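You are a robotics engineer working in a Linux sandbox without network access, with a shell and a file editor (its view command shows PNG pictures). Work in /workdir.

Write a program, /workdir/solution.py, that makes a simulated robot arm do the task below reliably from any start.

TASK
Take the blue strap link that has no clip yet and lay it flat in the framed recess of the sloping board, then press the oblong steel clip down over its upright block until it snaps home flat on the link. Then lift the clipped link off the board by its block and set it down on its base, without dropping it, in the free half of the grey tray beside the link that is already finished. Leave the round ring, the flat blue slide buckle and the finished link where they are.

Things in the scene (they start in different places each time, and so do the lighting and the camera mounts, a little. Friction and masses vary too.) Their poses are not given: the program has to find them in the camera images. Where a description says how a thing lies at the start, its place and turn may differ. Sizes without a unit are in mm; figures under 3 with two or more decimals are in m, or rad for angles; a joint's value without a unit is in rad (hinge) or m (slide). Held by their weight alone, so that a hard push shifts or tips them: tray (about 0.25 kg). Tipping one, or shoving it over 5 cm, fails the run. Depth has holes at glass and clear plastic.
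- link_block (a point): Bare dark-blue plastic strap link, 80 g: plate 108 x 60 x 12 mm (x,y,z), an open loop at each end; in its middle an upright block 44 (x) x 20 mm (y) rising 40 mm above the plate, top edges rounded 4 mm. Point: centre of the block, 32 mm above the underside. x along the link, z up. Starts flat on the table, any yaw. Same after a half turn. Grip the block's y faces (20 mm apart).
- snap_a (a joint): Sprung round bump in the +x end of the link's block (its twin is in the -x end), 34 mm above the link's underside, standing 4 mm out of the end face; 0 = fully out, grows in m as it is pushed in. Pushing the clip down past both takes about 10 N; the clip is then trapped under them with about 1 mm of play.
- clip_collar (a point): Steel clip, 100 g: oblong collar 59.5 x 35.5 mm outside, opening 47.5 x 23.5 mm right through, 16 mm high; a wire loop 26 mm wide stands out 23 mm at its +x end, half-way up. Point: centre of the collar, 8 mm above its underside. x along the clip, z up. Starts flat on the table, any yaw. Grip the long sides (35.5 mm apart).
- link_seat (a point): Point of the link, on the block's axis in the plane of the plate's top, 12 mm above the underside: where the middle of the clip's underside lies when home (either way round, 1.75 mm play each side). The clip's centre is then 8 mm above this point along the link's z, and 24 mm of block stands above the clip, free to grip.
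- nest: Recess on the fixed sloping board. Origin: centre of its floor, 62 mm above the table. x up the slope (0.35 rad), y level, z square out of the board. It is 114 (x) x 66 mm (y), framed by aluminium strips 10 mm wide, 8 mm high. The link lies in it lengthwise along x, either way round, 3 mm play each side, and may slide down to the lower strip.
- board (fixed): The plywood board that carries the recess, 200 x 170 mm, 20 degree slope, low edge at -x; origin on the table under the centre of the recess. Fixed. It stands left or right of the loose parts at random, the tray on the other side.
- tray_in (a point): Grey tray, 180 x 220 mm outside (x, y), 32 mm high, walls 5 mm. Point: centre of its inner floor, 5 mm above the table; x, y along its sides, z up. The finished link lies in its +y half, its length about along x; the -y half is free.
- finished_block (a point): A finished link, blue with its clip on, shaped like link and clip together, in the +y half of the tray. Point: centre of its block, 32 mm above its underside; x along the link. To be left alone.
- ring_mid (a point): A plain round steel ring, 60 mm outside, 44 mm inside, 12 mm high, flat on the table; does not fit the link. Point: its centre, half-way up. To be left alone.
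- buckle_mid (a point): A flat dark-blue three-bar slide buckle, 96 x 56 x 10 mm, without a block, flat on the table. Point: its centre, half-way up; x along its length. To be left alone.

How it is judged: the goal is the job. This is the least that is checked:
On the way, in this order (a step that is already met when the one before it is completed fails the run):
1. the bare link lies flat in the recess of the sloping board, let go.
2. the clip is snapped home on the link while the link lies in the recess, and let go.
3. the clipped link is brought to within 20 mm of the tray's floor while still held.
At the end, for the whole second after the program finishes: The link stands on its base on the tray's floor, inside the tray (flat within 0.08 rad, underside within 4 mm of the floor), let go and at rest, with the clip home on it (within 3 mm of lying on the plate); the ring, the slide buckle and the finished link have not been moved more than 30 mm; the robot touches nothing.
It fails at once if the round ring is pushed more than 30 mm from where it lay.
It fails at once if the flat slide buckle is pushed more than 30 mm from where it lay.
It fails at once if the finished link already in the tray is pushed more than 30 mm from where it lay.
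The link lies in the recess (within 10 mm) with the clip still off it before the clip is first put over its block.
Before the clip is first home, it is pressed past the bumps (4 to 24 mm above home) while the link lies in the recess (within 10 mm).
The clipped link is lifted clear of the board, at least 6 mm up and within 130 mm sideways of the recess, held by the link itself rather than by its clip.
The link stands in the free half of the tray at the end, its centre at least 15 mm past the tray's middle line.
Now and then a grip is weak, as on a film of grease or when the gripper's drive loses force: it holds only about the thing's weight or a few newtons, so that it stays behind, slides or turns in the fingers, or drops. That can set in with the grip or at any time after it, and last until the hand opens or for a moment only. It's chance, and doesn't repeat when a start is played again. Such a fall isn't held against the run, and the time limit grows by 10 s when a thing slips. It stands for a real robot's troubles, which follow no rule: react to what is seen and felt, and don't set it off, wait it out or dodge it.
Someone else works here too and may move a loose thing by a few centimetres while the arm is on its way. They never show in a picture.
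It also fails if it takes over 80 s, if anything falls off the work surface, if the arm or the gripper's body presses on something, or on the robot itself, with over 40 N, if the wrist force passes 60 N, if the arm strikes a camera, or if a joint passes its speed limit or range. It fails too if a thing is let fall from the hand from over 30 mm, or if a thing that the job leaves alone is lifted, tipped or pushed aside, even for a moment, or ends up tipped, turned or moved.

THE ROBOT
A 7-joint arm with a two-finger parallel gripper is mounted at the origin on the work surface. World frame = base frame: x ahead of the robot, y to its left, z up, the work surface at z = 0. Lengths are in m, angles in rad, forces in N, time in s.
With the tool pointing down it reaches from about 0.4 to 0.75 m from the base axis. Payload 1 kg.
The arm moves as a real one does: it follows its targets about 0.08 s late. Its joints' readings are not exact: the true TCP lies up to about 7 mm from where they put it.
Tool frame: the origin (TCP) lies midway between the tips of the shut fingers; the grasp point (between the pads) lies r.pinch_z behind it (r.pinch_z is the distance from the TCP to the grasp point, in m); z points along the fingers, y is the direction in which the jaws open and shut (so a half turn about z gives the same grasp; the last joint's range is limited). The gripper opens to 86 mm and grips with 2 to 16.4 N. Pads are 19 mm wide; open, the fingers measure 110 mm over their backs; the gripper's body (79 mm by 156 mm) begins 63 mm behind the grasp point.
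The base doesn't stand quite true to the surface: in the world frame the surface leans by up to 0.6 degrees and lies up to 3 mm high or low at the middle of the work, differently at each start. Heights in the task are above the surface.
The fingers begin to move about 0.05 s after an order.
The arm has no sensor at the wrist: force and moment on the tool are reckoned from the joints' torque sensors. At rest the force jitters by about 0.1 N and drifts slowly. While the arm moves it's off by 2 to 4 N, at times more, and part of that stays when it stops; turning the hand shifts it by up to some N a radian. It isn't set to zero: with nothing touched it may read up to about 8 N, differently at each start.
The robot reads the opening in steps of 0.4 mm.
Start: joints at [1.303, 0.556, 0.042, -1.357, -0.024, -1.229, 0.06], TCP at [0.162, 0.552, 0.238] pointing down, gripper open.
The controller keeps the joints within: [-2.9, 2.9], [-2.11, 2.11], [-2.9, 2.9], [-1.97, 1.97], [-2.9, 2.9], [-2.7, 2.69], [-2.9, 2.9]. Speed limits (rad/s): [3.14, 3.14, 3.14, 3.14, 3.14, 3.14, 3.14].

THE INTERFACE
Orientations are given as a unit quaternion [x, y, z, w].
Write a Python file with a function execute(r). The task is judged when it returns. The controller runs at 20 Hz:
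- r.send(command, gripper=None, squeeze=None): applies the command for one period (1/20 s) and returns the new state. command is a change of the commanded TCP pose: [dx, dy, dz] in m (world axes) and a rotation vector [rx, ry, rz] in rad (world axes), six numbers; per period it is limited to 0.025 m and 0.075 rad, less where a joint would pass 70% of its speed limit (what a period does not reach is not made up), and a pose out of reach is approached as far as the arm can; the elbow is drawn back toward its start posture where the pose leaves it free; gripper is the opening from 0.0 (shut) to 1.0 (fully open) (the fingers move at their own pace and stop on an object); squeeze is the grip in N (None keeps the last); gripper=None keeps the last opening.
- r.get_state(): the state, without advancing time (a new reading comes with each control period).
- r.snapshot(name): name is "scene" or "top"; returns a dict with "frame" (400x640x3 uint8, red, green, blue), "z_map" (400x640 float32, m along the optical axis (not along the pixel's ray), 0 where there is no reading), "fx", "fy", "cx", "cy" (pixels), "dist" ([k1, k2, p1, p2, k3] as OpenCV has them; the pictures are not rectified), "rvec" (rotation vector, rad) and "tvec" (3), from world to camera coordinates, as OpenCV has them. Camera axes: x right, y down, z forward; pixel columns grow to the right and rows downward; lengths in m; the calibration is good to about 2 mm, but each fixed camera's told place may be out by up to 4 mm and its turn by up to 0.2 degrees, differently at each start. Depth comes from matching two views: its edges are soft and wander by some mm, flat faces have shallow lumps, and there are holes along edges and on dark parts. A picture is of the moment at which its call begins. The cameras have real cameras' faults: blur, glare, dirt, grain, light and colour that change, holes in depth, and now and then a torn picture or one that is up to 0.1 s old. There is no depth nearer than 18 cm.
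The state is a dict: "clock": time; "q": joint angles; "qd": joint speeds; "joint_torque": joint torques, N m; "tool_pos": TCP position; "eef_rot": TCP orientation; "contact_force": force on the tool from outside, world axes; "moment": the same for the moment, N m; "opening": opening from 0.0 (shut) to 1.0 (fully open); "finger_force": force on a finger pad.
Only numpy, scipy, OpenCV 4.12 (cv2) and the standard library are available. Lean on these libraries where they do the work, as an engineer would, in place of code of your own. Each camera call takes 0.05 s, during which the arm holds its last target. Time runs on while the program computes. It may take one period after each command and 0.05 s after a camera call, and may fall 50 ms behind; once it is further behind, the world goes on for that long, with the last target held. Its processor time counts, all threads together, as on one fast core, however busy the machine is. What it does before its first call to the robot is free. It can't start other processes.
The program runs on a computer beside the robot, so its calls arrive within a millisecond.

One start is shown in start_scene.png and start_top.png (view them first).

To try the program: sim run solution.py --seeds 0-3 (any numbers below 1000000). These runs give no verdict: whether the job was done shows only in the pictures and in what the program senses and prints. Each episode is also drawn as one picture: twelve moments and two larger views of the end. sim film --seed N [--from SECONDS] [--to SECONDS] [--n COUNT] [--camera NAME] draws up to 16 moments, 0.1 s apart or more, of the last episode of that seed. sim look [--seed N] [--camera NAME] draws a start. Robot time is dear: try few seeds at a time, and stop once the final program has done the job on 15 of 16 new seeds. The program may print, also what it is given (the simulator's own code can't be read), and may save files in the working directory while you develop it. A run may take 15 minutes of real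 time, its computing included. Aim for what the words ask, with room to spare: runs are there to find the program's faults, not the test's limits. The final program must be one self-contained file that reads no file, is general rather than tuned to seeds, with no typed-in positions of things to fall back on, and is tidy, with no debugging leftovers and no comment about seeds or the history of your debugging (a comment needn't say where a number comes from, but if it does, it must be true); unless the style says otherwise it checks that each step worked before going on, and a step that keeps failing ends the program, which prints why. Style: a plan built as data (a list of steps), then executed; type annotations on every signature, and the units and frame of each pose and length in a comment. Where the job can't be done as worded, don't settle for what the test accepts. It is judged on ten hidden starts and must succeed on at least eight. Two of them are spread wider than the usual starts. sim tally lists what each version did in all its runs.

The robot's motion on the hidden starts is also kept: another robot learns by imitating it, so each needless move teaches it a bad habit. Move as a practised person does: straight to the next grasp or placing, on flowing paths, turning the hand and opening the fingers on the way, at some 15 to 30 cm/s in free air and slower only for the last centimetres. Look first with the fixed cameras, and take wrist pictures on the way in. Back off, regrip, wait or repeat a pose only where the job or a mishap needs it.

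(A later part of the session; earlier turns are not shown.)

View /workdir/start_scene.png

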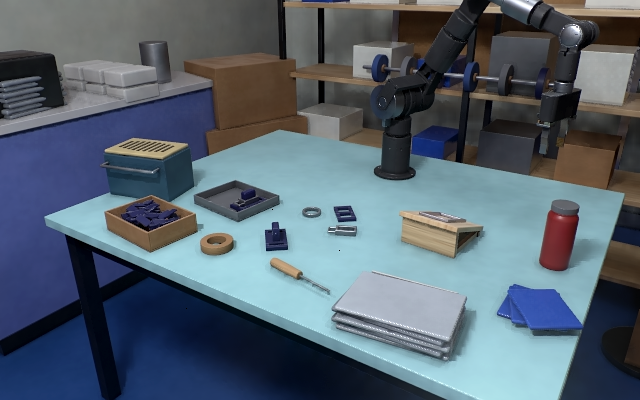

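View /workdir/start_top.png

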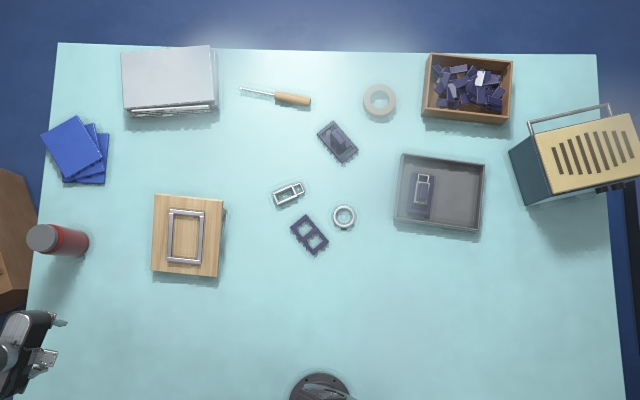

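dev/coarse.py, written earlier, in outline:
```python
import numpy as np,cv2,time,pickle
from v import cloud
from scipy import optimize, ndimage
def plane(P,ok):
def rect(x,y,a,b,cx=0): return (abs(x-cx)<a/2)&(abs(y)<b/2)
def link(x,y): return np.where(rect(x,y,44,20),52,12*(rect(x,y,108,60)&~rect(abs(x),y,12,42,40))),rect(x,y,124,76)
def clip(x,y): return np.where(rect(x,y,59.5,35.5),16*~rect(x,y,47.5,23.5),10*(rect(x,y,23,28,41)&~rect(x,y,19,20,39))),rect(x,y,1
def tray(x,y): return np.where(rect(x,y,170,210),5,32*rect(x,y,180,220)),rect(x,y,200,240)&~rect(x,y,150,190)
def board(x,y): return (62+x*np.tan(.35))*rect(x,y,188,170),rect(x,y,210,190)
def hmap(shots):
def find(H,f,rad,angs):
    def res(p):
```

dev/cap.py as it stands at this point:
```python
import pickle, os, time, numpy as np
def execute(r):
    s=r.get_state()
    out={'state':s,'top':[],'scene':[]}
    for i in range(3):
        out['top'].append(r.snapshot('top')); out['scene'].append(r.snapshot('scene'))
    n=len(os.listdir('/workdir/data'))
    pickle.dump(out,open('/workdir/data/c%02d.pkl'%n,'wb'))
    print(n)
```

```bash
cd /workdir; cat > dev/p1_geom.py <<'E'
from __future__ import annotations

from collections import deque
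from dataclasses import dataclass, field, replace
from typing import Any, Callable, Iterable, Sequence

import cv2
import numpy as np
from scipy import ndimage, optimize
from scipy.interpolate import BSpline
from scipy.spatial.transform import Rotation

Array = np.ndarray
Pose = np.ndarray  # 4 x 4 rigid transform, translation in m
MM = 0.001


# --------------------------------------------------------------------------- poses

def pose(xyz: Sequence[float] = (0, 0, 0), turn: Sequence[float] = (0, 0, 0)) -> Pose:
    """Pose from a translation (m) and a rotation vector (rad), both in the parent frame."""
    out = np.eye(4)
    out[:3, :3] = cv2.Rodrigues(np.array(turn, float))[0]
    out[:3, 3] = xyz
    return out


def inverse(a: Pose) -> Pose:
    return np.linalg.inv(a)


def apply(a: Pose, points: Array) -> Array:
    """Points (m) in the frame of `a`, expressed in its parent frame."""
    return points @ a[:3, :3].T + a[:3, 3]


def difference(a: Pose, b: Pose) -> Array:
    """Shift (m) and rotation vector (rad) that take `b` to `a`, along the parent's axes."""
    return np.r_[a[:3, 3] - b[:3, 3], Rotation.from_matrix(a[:3, :3] @ b[:3, :3].T).as_rotvec()]


def moved(a: Pose, change: Array) -> Pose:
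    """`a` shifted by change[:3] (m) and turned by change[3:] (rad), along the parent's axes."""
    out = pose(a[:3, 3] + change[:3], change[3:])
    out[:3, :3] = out[:3, :3] @ a[:3, :3]
    return out


def shifted(a: Pose, shift: Array) -> Pose:
    """`a` shifted (m) along the parent's axes."""
    return moved(a, np.r_[shift, 0, 0, 0])


def above(a: Pose, height: float) -> Pose:
    """`a` shifted by `height` (m) along its own z."""
    return a @ pose((0, 0, height))


def yaw_of(a: Pose) -> float:
    """Heading (rad) of the x axis of `a` about the parent's z."""
    return float(np.arctan2(a[1, 0], a[0, 0]))


# --------------------------------------------------------------------------- shapes

@dataclass
class Prism:
    """Convex counter-clockwise outline (x, y) drawn out from z0 to z1; mm, part frame."""
    outline: Array
    z0: float
    z1: float

    def planes(self) -> Array:
        """Rows (normal, offset in m) with normal . p <= offset inside: sides, top, bottom."""
        along = np.roll(self.outline, -1, 0) - self.outline
        normal = np.c_[along[:, 1], -along[:, 0]] / np.linalg.norm(along, axis=1)[:, None]
        sides = np.c_[normal, np.zeros(len(normal)), (normal * self.outline).sum(1) * MM]
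        return np.vstack([sides, [0, 0, 1, self.z1 * MM], [0, 0, -1, -self.z0 * MM]])

    def edges(self) -> Iterable[tuple[Array, Array, Array, Array]]:
        """Both ends of each edge (m, part frame) and the normals of its two faces."""
        normals = self.planes()[:, :3]
        for i, (a, b) in enumerate(zip(self.outline, np.roll(self.outline, -1, 0))):
            before = normals[(i - 1) % len(self.outline)]
            yield np.r_[a, self.z1] * MM, np.r_[b, self.z1] * MM, normals[-2], normals[i]
            yield np.r_[a, self.z0] * MM, np.r_[b, self.z0] * MM, normals[-1], normals[i]
            yield np.r_[a, self.z0] * MM, np.r_[a, self.z1] * MM, before, normals[i]


def box(x0: float, x1: float, y0: float, y1: float, z0: float, z1: float) -> Prism:
    """Box between the given faces (mm, part frame)."""
    return Prism(np.array([(x0, y0), (x1, y0), (x1, y1), (x0, y1)], float), z0, z1)


def frame(half_x: float, half_y: float, wall: float, z0: float, z1: float) -> list[Prism]:
    """Four walls round a centred opening of the given half sizes (mm, part frame)."""
    x, y = half_x + wall, half_y + wall
    return [box(-x, x, half_y, y, z0, z1), box(-x, x, -y, -half_y, z0, z1),
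            box(half_x, x, -half_y, half_y, z0, z1), box(-x, -half_x, -half_y, half_y, z0, z1)]


def rounded(half_x: float, half_y: float, radius: float, z0: float, z1: float) -> Prism:
    """Centred box whose upright edges are rounded (mm, part frame)."""
    corners = [(half_x - radius, half_y - radius) * np.array(sign)
               + radius * np.array([np.cos(angle), np.sin(angle)])
               for quarter, sign in enumerate([(1, 1), (-1, 1), (-1, -1), (1, -1)])
               for angle in (quarter + np.linspace(0, 1, 5)) * np.pi / 2]
    return Prism(np.array(corners), z0, z1)


class Shape:
    """A union of prisms whose edges are cut into short pieces (m, part frame).

    `tint` weighs red, green and blue so that the part is lower than its surroundings; without it
    any change of colour counts as an edge. `creases` adds the edges inside the outline.
    """

    def __init__(self, prisms: list[Prism], tint: Sequence[float] | None = None,
                 creases: bool = False, piece: float = 8 * MM) -> None:
        self.prisms, self.tint, self.creases = prisms, tint, creases
        self.solids = [prism.planes() for prism in prisms]
        rows = []
        for a, b, first, second in (edge for prism in prisms for edge in prism.edges()):
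            count = max(1, round(np.linalg.norm(b - a) / piece))
            rows += [(a + (b - a) * (k + 0.5) / count, (b - a) / count, first, second)
                     for k in range(count)]
        mid, span, first, second = np.array(rows).transpose(1, 0, 2)
        aside = (first - second) * 0.3 * MM
        real = ~(self.contains(mid + aside) | self.contains(mid - aside))  # drop the seams
        self.mid, self.span, self.first, self.second = (a[real] for a in (mid, span, first, second))

    def contains(self, points: Array) -> Array:
        """Which points (m, part frame) lie inside."""
        return np.any([(points @ s[:, :3].T < s[:, 3] - 1e-6).all(1) for s in self.solids], 0)

    def hides(self, points: Array, eye: Array) -> Array:
        """Which points the shape hides from `eye` (both m, part frame)."""
        hidden = np.zeros(len(points), bool)
        for solid in self.solids:
            rate = (eye - points) @ solid[:, :3].T + 1e-12
            cross = (solid[:, 3] - points @ solid[:, :3].T) / rate
            enter = np.where(rate < 0, cross, 0).max(1)
            hidden |= enter < np.where(rate > 0, cross, 1).min(1)
        return hidden

    def heights(self, x: Array, y: Array) -> Array:
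        """Height (mm) of the top surface over the points x, y (mm, part frame)."""
        out = np.zeros(x.shape, np.float32)
        for prism, solid in zip(self.prisms, self.solids):
            inside = np.all([a * x + b * y < d / MM for a, b, _, d in solid[:-2]], 0)
            out[inside] = np.maximum(out[inside], prism.z1)
        return out


def link_prisms() -> list[Prism]:
    """The bare link (mm, link frame: origin in the middle of its underside)."""
    return [*frame(45, 21, 9, 0, 12), box(-33, 33, -21, 21, 0, 12), box(-22, 22, -10, 10, 12, 51.5)]


def collar_prisms(base: float) -> list[Prism]:
    """The clip's collar with its underside at z = `base` (mm, clip or link frame)."""
    return frame(23.75, 11.75, 6, base, base + 16)


def hand_prisms(hx: float = 21, hy: float = 76, radius: float = 17, z0: float = 80, z1: float = 152) -> list[Prism]:
    return [rounded(hx, hy, radius, z0, z1)]


# The clip's frame has its origin in the middle of its underside. The hand's frame has its origin
# at the TCP, x as the tool's x, and z from the fingertips towards the wrist.
WIRE_LOOP = [box(29.75, 52.75, 9.5, 14.5, 5.5, 10.5), box(29.75, 52.75, -14.5, -9.5, 5.5, 10.5),
             box(47.75, 52.75, -9.5, 9.5, 5.5, 10.5)]
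LINK = Shape(link_prisms(), tint=(0.4, 0.8, -0.2))
CLIP = Shape(collar_prisms(0) + WIRE_LOOP, creases=True, piece=6 * MM)
CLIPPED_LINK = Shape(link_prisms() + collar_prisms(12), tint=LINK.tint)
HAND = Shape(hand_prisms())
NEST = Shape([box(-100, 100, -85, 85, -12, 0), *frame(57, 33, 10, 0, 8)], creases=True, piece=12 * MM)
TRAY = Shape([*frame(85, 105, 5, 0, 32), box(-85, 85, -105, 105, 0, 5)], creases=True, piece=15 * MM)
E
cat > dev/p2_fit.py <<'E'


# --------------------------------------------------------------------------- edge fitting

class View:
    """One picture. `correction` takes points from the seen frame to the camera's told world."""

    def __init__(self, shot: dict[str, Any], correction: Pose) -> None:
        self.image = shot["frame"].astype(np.float32)
        self.depth = shot["z_map"]  # m along the optical axis
        self.matrix = np.array([[shot["fx"], 0, shot["cx"]], [0, shot["fy"], shot["cy"]], [0, 0, 1]])
        self.distortion = np.asarray(shot["dist"], float)
        self.to_camera = pose(shot["tvec"], shot["rvec"]) @ correction
        self.eye = inverse(self.to_camera)[:3, 3]  # m, seen frame
        self.nearest = cv2.erode(np.where(self.depth > 0, self.depth, 9).astype(np.float32),
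                                 np.ones((5, 5), np.uint8))  # m, least depth round each pixel

    def project(self, points: Array) -> tuple[Array, Array, Array]:
        """Pixels, depths (m) and pixels per m of motion for points (m, seen frame)."""
        local = apply(self.to_camera, points)
        pixels = cv2.projectPoints(local, np.zeros(3), np.zeros(3), self.matrix, self.distortion)[0]
        axes, depth = self.to_camera[:3, :3], local[:, 2, None, None]
        rate = self.matrix[0, 0] / depth * (axes[:2] - local[:, :2, None] / depth * axes[2])
        return pixels[:, 0], local[:, 2], rate


Placed = tuple[Shape, Pose]  # a shape and its pose in the seen frame


@dataclass
class Outline:
    """The pieces of a shape's edges that face one camera."""
    points: Array   # m, seen frame
    pixels: Array
    depth: Array    # m
    rate: Array     # pixels per m of motion in the seen frame
    span: Array     # pixels, from one end of the piece to the other
    normal: Array   # unit, in the picture, out of the part
    weight: Array

    @staticmethod
    def of(view: View, shape: Shape, where: Pose, screens: Sequence[Placed]) -> Outline:
        eye = apply(inverse(where), view.eye)
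        sight = eye - shape.mid
        first, second = (sight * shape.first).sum(1) > 0, (sight * shape.second).sum(1) > 0
        use = first ^ second
        if shape.creases:
            use |= first & second & ((shape.first * shape.second).sum(1) < 0.5)
        outward = (shape.first + shape.second)[use]
        lifted = shape.mid[use] + outward * 0.3 * MM
        clear = ~shape.hides(lifted, eye)
        for screen, at in screens:
            clear &= ~screen.hides(apply(inverse(at) @ where, lifted), apply(inverse(at), view.eye))
        if not clear.any():
            clear[0] = True
        points = apply(where, shape.mid[use][clear])
        pixels, depth, rate = view.project(points)
        span = np.einsum("nij,nj->ni", rate, shape.span[use][clear] @ where[:3, :3].T)
        length = np.linalg.norm(span, axis=1) + 1e-9
        normal = np.c_[span[:, 1], -span[:, 0]] / length[:, None]
        side = np.einsum("ni,nij,nj->n", normal, rate, outward[clear] @ where[:3, :3].T)
        return Outline(points, pixels, depth, rate, span, normal * np.sign(side)[:, None], length / 3)


def contrast(gradient: Array, shape: Shape) -> Array:
    """Strength of an edge from the colour gradient (last axis) out of the part."""
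    if shape.tint is None:
        return np.sqrt(np.einsum("...c,...c->...", gradient, gradient) / 3)
    return np.maximum(gradient @ np.array(shape.tint, np.float32), 0)


def sample(image: Array, pixels: Array) -> Array:
    """Bilinear values of `image` at an array of pixel positions (last axis: column, row)."""
    flat = pixels.reshape(-1, pixels.shape[-2], 2).astype(np.float32)
    values = cv2.remap(image, flat, None, cv2.INTER_LINEAR, borderMode=cv2.BORDER_REPLICATE)
    return values.reshape(pixels.shape[:-1] + image.shape[2:])


OCCLUSION_GAP = 45 * MM  # along the optical axis: anything this much nearer hides an edge
EDGE_CONTRAST = 0.06     # gradient per pixel, as a share of the local brightness, of a fair edge


def search(views: Sequence[View], shape: Shape, starts: Sequence[Pose], reach: Sequence[float],
           screens: Sequence[Placed] = ()) -> Pose:
    """Best match of the edges among `starts`, each shifted up to `reach` (m, part frame)."""
    step = max(1.5 * MM, max(reach) / 25)
    axes = [np.linspace(-r, r, 2 * round(r / step) + 1) for r in reach]
    shifts = np.stack(np.meshgrid(*axes), -1).reshape(-1, 3) @ starts[0][:3, :3].T
    scores = np.zeros((len(starts), len(shifts)))
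    angles = np.arange(12) * np.pi / 6
    for view in views:
        outlines = [Outline.of(view, shape, start, screens) for start in starts]
        moves = shifts @ outlines[0].rate.mean(0).T
        pad = int(np.abs(moves).max()) + 2
        every = np.vstack([outline.pixels for outline in outlines])
        low = np.floor(every.min(0)).astype(int) - pad
        width, height = np.ceil(every.max(0)).astype(int) + pad + 1 - low
        window = np.stack(np.meshgrid(np.arange(width), np.arange(height)), -1) + low
        patch = cv2.GaussianBlur(sample(view.image, window), (0, 0), 0.6)
        down, right = np.gradient(patch, axis=(0, 1))
        maps = np.array([contrast(right * np.float32(np.cos(a)) + down * np.float32(np.sin(a)), shape)
                         for a in angles])
        maps *= (maps / (maps.max(0) + 1e-3)) ** 3  # favour edges that run the right way
        maps /= maps + EDGE_CONTRAST * (patch.mean(2) + 20)
        maps[:, sample(view.nearest, window) < outlines[0].depth.min() - OCCLUSION_GAP] = 0.3
        windows = np.lib.stride_tricks.sliding_window_view(maps, (2 * pad + 1,) * 2, (1, 2))
        for row, outline in zip(scores, outlines):
            column, line = (np.rint(outline.pixels).astype(int) - low - pad).T
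            turn = np.rint(np.arctan2(*outline.normal.T[::-1]) / angles[1]).astype(int) % len(angles)
            total = np.tensordot(outline.weight, windows[turn, line, column] - 0.3, 1)
            row += ndimage.map_coordinates(total, (moves + pad).T[::-1], order=1)
    which, where = np.unravel_index(scores.argmax(), scores.shape)
    return shifted(starts[which], shifts[where])


def edge_offsets(view: View, shape: Shape, outline: Outline) -> tuple[Array, Array]:
    """Offsets (pixels) and strengths (0 to 1) of the edges found across each piece."""
    across = np.arange(-4, 4.01, 0.5)
    along = np.array([-0.33, 0, 0.33])
    pixels = (outline.pixels[:, None, None] + along[:, None, None] * outline.span[:, None, None]
              + across[:, None] * outline.normal[:, None, None])
    colour = sample(view.image, pixels).mean(1)
    slope = ndimage.gaussian_filter1d(colour, 1.0, axis=1, order=1) * 2
    power = contrast(slope, shape)
    left, middle, right = power[:, :-2], power[:, 1:-1], power[:, 2:]
    offsets = across[1:-1] + 0.25 * (left - right) / np.minimum(left - 2 * middle + right, -1e-3)
    fair = EDGE_CONTRAST * (colour.mean((1, 2))[:, None] + 20)
    strength = ((middle > left) & (middle >= right)) * middle**2 / (middle**2 + fair**2)
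    hidden = sample(view.nearest, outline.pixels[None])[0] < outline.depth - OCCLUSION_GAP
    strength[hidden] = np.nan
    return offsets, strength


@dataclass
class Fit:
    where: Pose     # seen frame
    support: float  # share of the unhidden outline that lies on edges
    spread: Array   # standard deviations: m along, and rad about, the axes of `where`


def refine(views: Sequence[View], placed: Sequence[Placed], start: Pose, prior: Sequence[float],
           screens: Sequence[Placed] = (), expected: Pose | None = None) -> Fit:
    """Move a frame, and the shapes placed in it, until their edges lie on those in the pictures.

    `prior` holds the standard deviations (m along, rad about the frame's axes) round `expected`.
    """
    scale = np.array(prior, float)
    expected = start if expected is None else expected
    where = start
    for widths in ((1.2, 1.0, 0.8, 0.7), (0.7, 0.6, 0.5, 0.5)):  # pixels
        rows = []
        for view in views:
            for shape, at in placed:
                outline = Outline.of(view, shape, where @ at, screens)
                push = np.einsum("ni,nij->nj", outline.normal, outline.rate) @ where[:3, :3]
                lever = apply(inverse(where), outline.points)
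                rows.append((np.c_[push, np.cross(lever, push)] * scale, outline.weight,
                             *edge_offsets(view, shape, outline)))
        slope, weight, offsets, strength = (np.concatenate(column) for column in zip(*rows))
        weight = weight * np.isfinite(strength[:, 0])
        strength = np.nan_to_num(strength)
        drift = difference(inverse(expected) @ where, np.eye(4)) / np.maximum(scale, 1e-9) * (scale > 0)
        change = np.zeros(6)
        for width in widths:
            miss = offsets - (slope @ change)[:, None]
            vote = strength * np.exp(-0.5 * (miss / width) ** 2)
            total = vote.sum(1)
            trust = weight * total / (total + 0.2)
            target = (vote * offsets).sum(1) / (total + 1e-9)
            information = slope.T * trust @ slope + np.eye(6)
            change = np.linalg.solve(information, slope.T @ (trust * target) - drift)
        where = where @ pose(*np.split(change * scale, 2))
    support = float((weight * np.minimum(total, 1)).sum() / (weight.sum() + 1))
    return Fit(where, support, np.sqrt(np.diag(np.linalg.inv(information))) * scale)
E
cat > dev/vis.py <<'E'
import pickle,sys,time
exec(open('/workdir/dev/p1_geom.py').read()+open('/workdir/dev/p2_fit.py').read())
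I=np.eye(4); np.set_printoptions(precision=2,suppress=True,linewidth=200)
FLIP=pose(turn=(np.pi,0,0))
def hand_of(s): return pose(s['tool_pos'],Rotation.from_quat(s['eef_rot']).as_rotvec())@FLIP
def draw(view,items,size=80,k=6,txt='',centre=None):
    os_=[Outline.of(view,s,p,()) for s,p in items]
    c=np.vstack([o.pixels for o in os_]); c=(c.min(0)+c.max(0))/2; o0=size/2-c
    im=cv2.warpAffine(view.image[...,::-1].astype(np.uint8),np.c_[np.eye(2)*k,o0*k],(size*k,size*k),flags=cv2.INTER_CUBIC)
    for o in os_:
        hid=sample(view.nearest,o.pixels[None])[0]<o.depth-OCCLUSION_GAP
        for p,s,h in zip(o.pixels,o.span,hid):
            if not h: cv2.line(im,tuple(((p+o0-s*.3)*k*16).astype(int)),tuple(((p+o0+s*.3)*k*16).astype(int)),(0,0,255),1,cv2.LINE_AA,4)
    cv2.putText(im,txt,(3,15),0,.5,(0,255,255),1); return im
def sheet(ims,n,name):
    ims=list(ims)
    while len(ims)%n: ims.append(ims[0]*0)
    cv2.imwrite('/workdir/pics/'+name+'.png',np.vstack([np.hstack(ims[i:i+n]) for i in range(0,len(ims),n)]))
def table(c):
    n=np.r_[-c[:2],1]; n/=np.linalg.norm(n); return pose((0,0,c[2]),np.cross([0,0,1],n))
def mm(a,b): return difference(inverse(b)@a,I)*1000
E
cat > dev/t1.py <<'E'
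from vis import *
import coarse
ims={k:[] for k in('link','clip','board')}
for i in range(12):
    d=pickle.load(open('data/c%02d.pkl'%i,'rb')); r,c=coarse.all_(d['top']); T=table(c)
    out=[]
    for k,S in(('link',LINK),('clip',CLIP),('board',NEST)):
        v=r[k][0]; p0=T@pose((v[0],v[1],0),(0,0,v[2]))
        if k=='board': p0=p0@pose((0,0,.062),(0,-.35,0))
        fs=[]
        for sh in d['top']:
            V=View(sh,I); t=time.time(); p=search([V],S,[p0@pose(turn=(0,0,a)) for a in (0,-.08,.08)],(.007,.007,0)); t1=time.time(); f=refine([V],[(S,I)],p,(.005,.005,0,0,0,.1)); fs.append(mm(f.where,p0)[[0,1,5]]); t2=time.time()
        out.append(f"{k} {np.mean(fs,0)} {np.std(fs,0)} {f.support:.2f}")
        ims[k].append(draw(V,[(S,f.where)],*((60,8) if k!='board' else (120,4))))
    print(i,*out,round(t1-t,3),round(t2-t1,3))
for k in ims: sheet(ims[k],4,k)
E
python3 dev/t1.py
```

View /workdir/pics/link.png

View /workdir/pics/clip.png

View /workdir/pics/board.png

```text
0 link [-1.59  0.7  24.86] [0.03 0.01 0.47] 0.36 clip [ 0.49 -0.97 23.44] [0.03 0.01 0.34] 0.51 board [-4.77 -3.6  -2.44] [0.   0.   0.07] 0.60 0.013 0.01
1 link [-1.18 -1.11 48.  ] [0.02 0.   0.24] 0.65 clip [ -1.22   2.36 -66.05] [0.02 0.07 2.98] 0.57 board [-2.71  4.95  7.81] [0.01 0.02 0.2 ] 0.60 0.013 0.01
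2 link [ 2.63  0.67 35.9 ] [0.02 0.05 0.21] 0.71 clip [  2.78   0.49 -30.94] [0.23 0.02 2.27] 0.43 board [ -0.61  -3.78 -10.69] [0.02 0.03 0.29] 0.53 0.009 0.007
3 link [  0.62  -0.07 -28.7 ] [0.   0.   0.04] 0.67 clip [ 0.27 -2.26 53.22] [0.05 0.01 1.15] 0.52 board [-3.15  5.2  22.84] [0.01 0.   0.02] 0.61 0.009 0.007
4 link [-0.77  2.08 27.24] [0.04 0.01 1.01] 0.61 clip [-1.12 -2.19 -3.56] [0.   0.05 0.68] 0.50 board [-1.42  6.45 11.65] [0.03 0.01 0.41] 0.54 0.008 0.008
5 link [1.14 0.05 2.7 ] [0.02 0.   0.27] 0.64 clip [ 1.72 -5.85 52.75] [5.3  0.11 1.6 ] 0.41 board [-3.77 -5.6  -1.28] [0.03 0.02 0.3 ] 0.52 0.009 0.007
6 link [ 1.12 -0.08  7.57] [0.01 0.01 0.2 ] 0.66 clip [ -2.11  -0.59 -57.84] [0.02 0.01 0.35] 0.65 board [ -3.47  -3.35 -14.79] [0.01 0.01 0.22] 0.66 0.008 0.007
7 link [-0.16 -0.13 22.44] [0.02 0.02 2.19] 0.65 clip [-0.93 -4.6  64.6 ] [2.74 0.15 4.55] 0.58 board [ -3.33  -3.96 -14.69] [0.03 0.03 0.29] 0.69 0.008 0.007
8 link [-0.65 -0.75 -0.8 ] [0.01 0.06 2.94] 0.64 clip [-4.14  3.83 17.89] [0.09 0.08 5.67] 0.49 board [-3.92  6.28  2.81] [0.06 0.03 0.57] 0.49 0.014 0.011
9 link [ -0.55   2.96 -16.4 ] [0.02 0.   0.29] 0.58 clip [1.15 0.66 0.68] [0.01 0.   0.1 ] 0.62 board [-2.27  4.02 28.96] [0.01 0.   0.09] 0.60 0.014 0.011
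10 link [  0.07   0.4  -18.23] [0.01 0.01 0.31] 0.66 clip [-0.85  4.69 49.1 ] [0.02 0.01 1.93] 0.45 board [-0.88 -4.01 -1.61] [0.   0.   0.02] 0.65 0.013 0.011
11 link [ 2.57 -1.32 -4.51] [0.79 0.02 0.75] 0.46 clip [-2.79  5.6  23.97] [ 2.05  0.09 13.54] 0.41 board [-2.84 -5.18 -4.66] [0.11 0.04 0.39] 0.38 0.011 0.009
```

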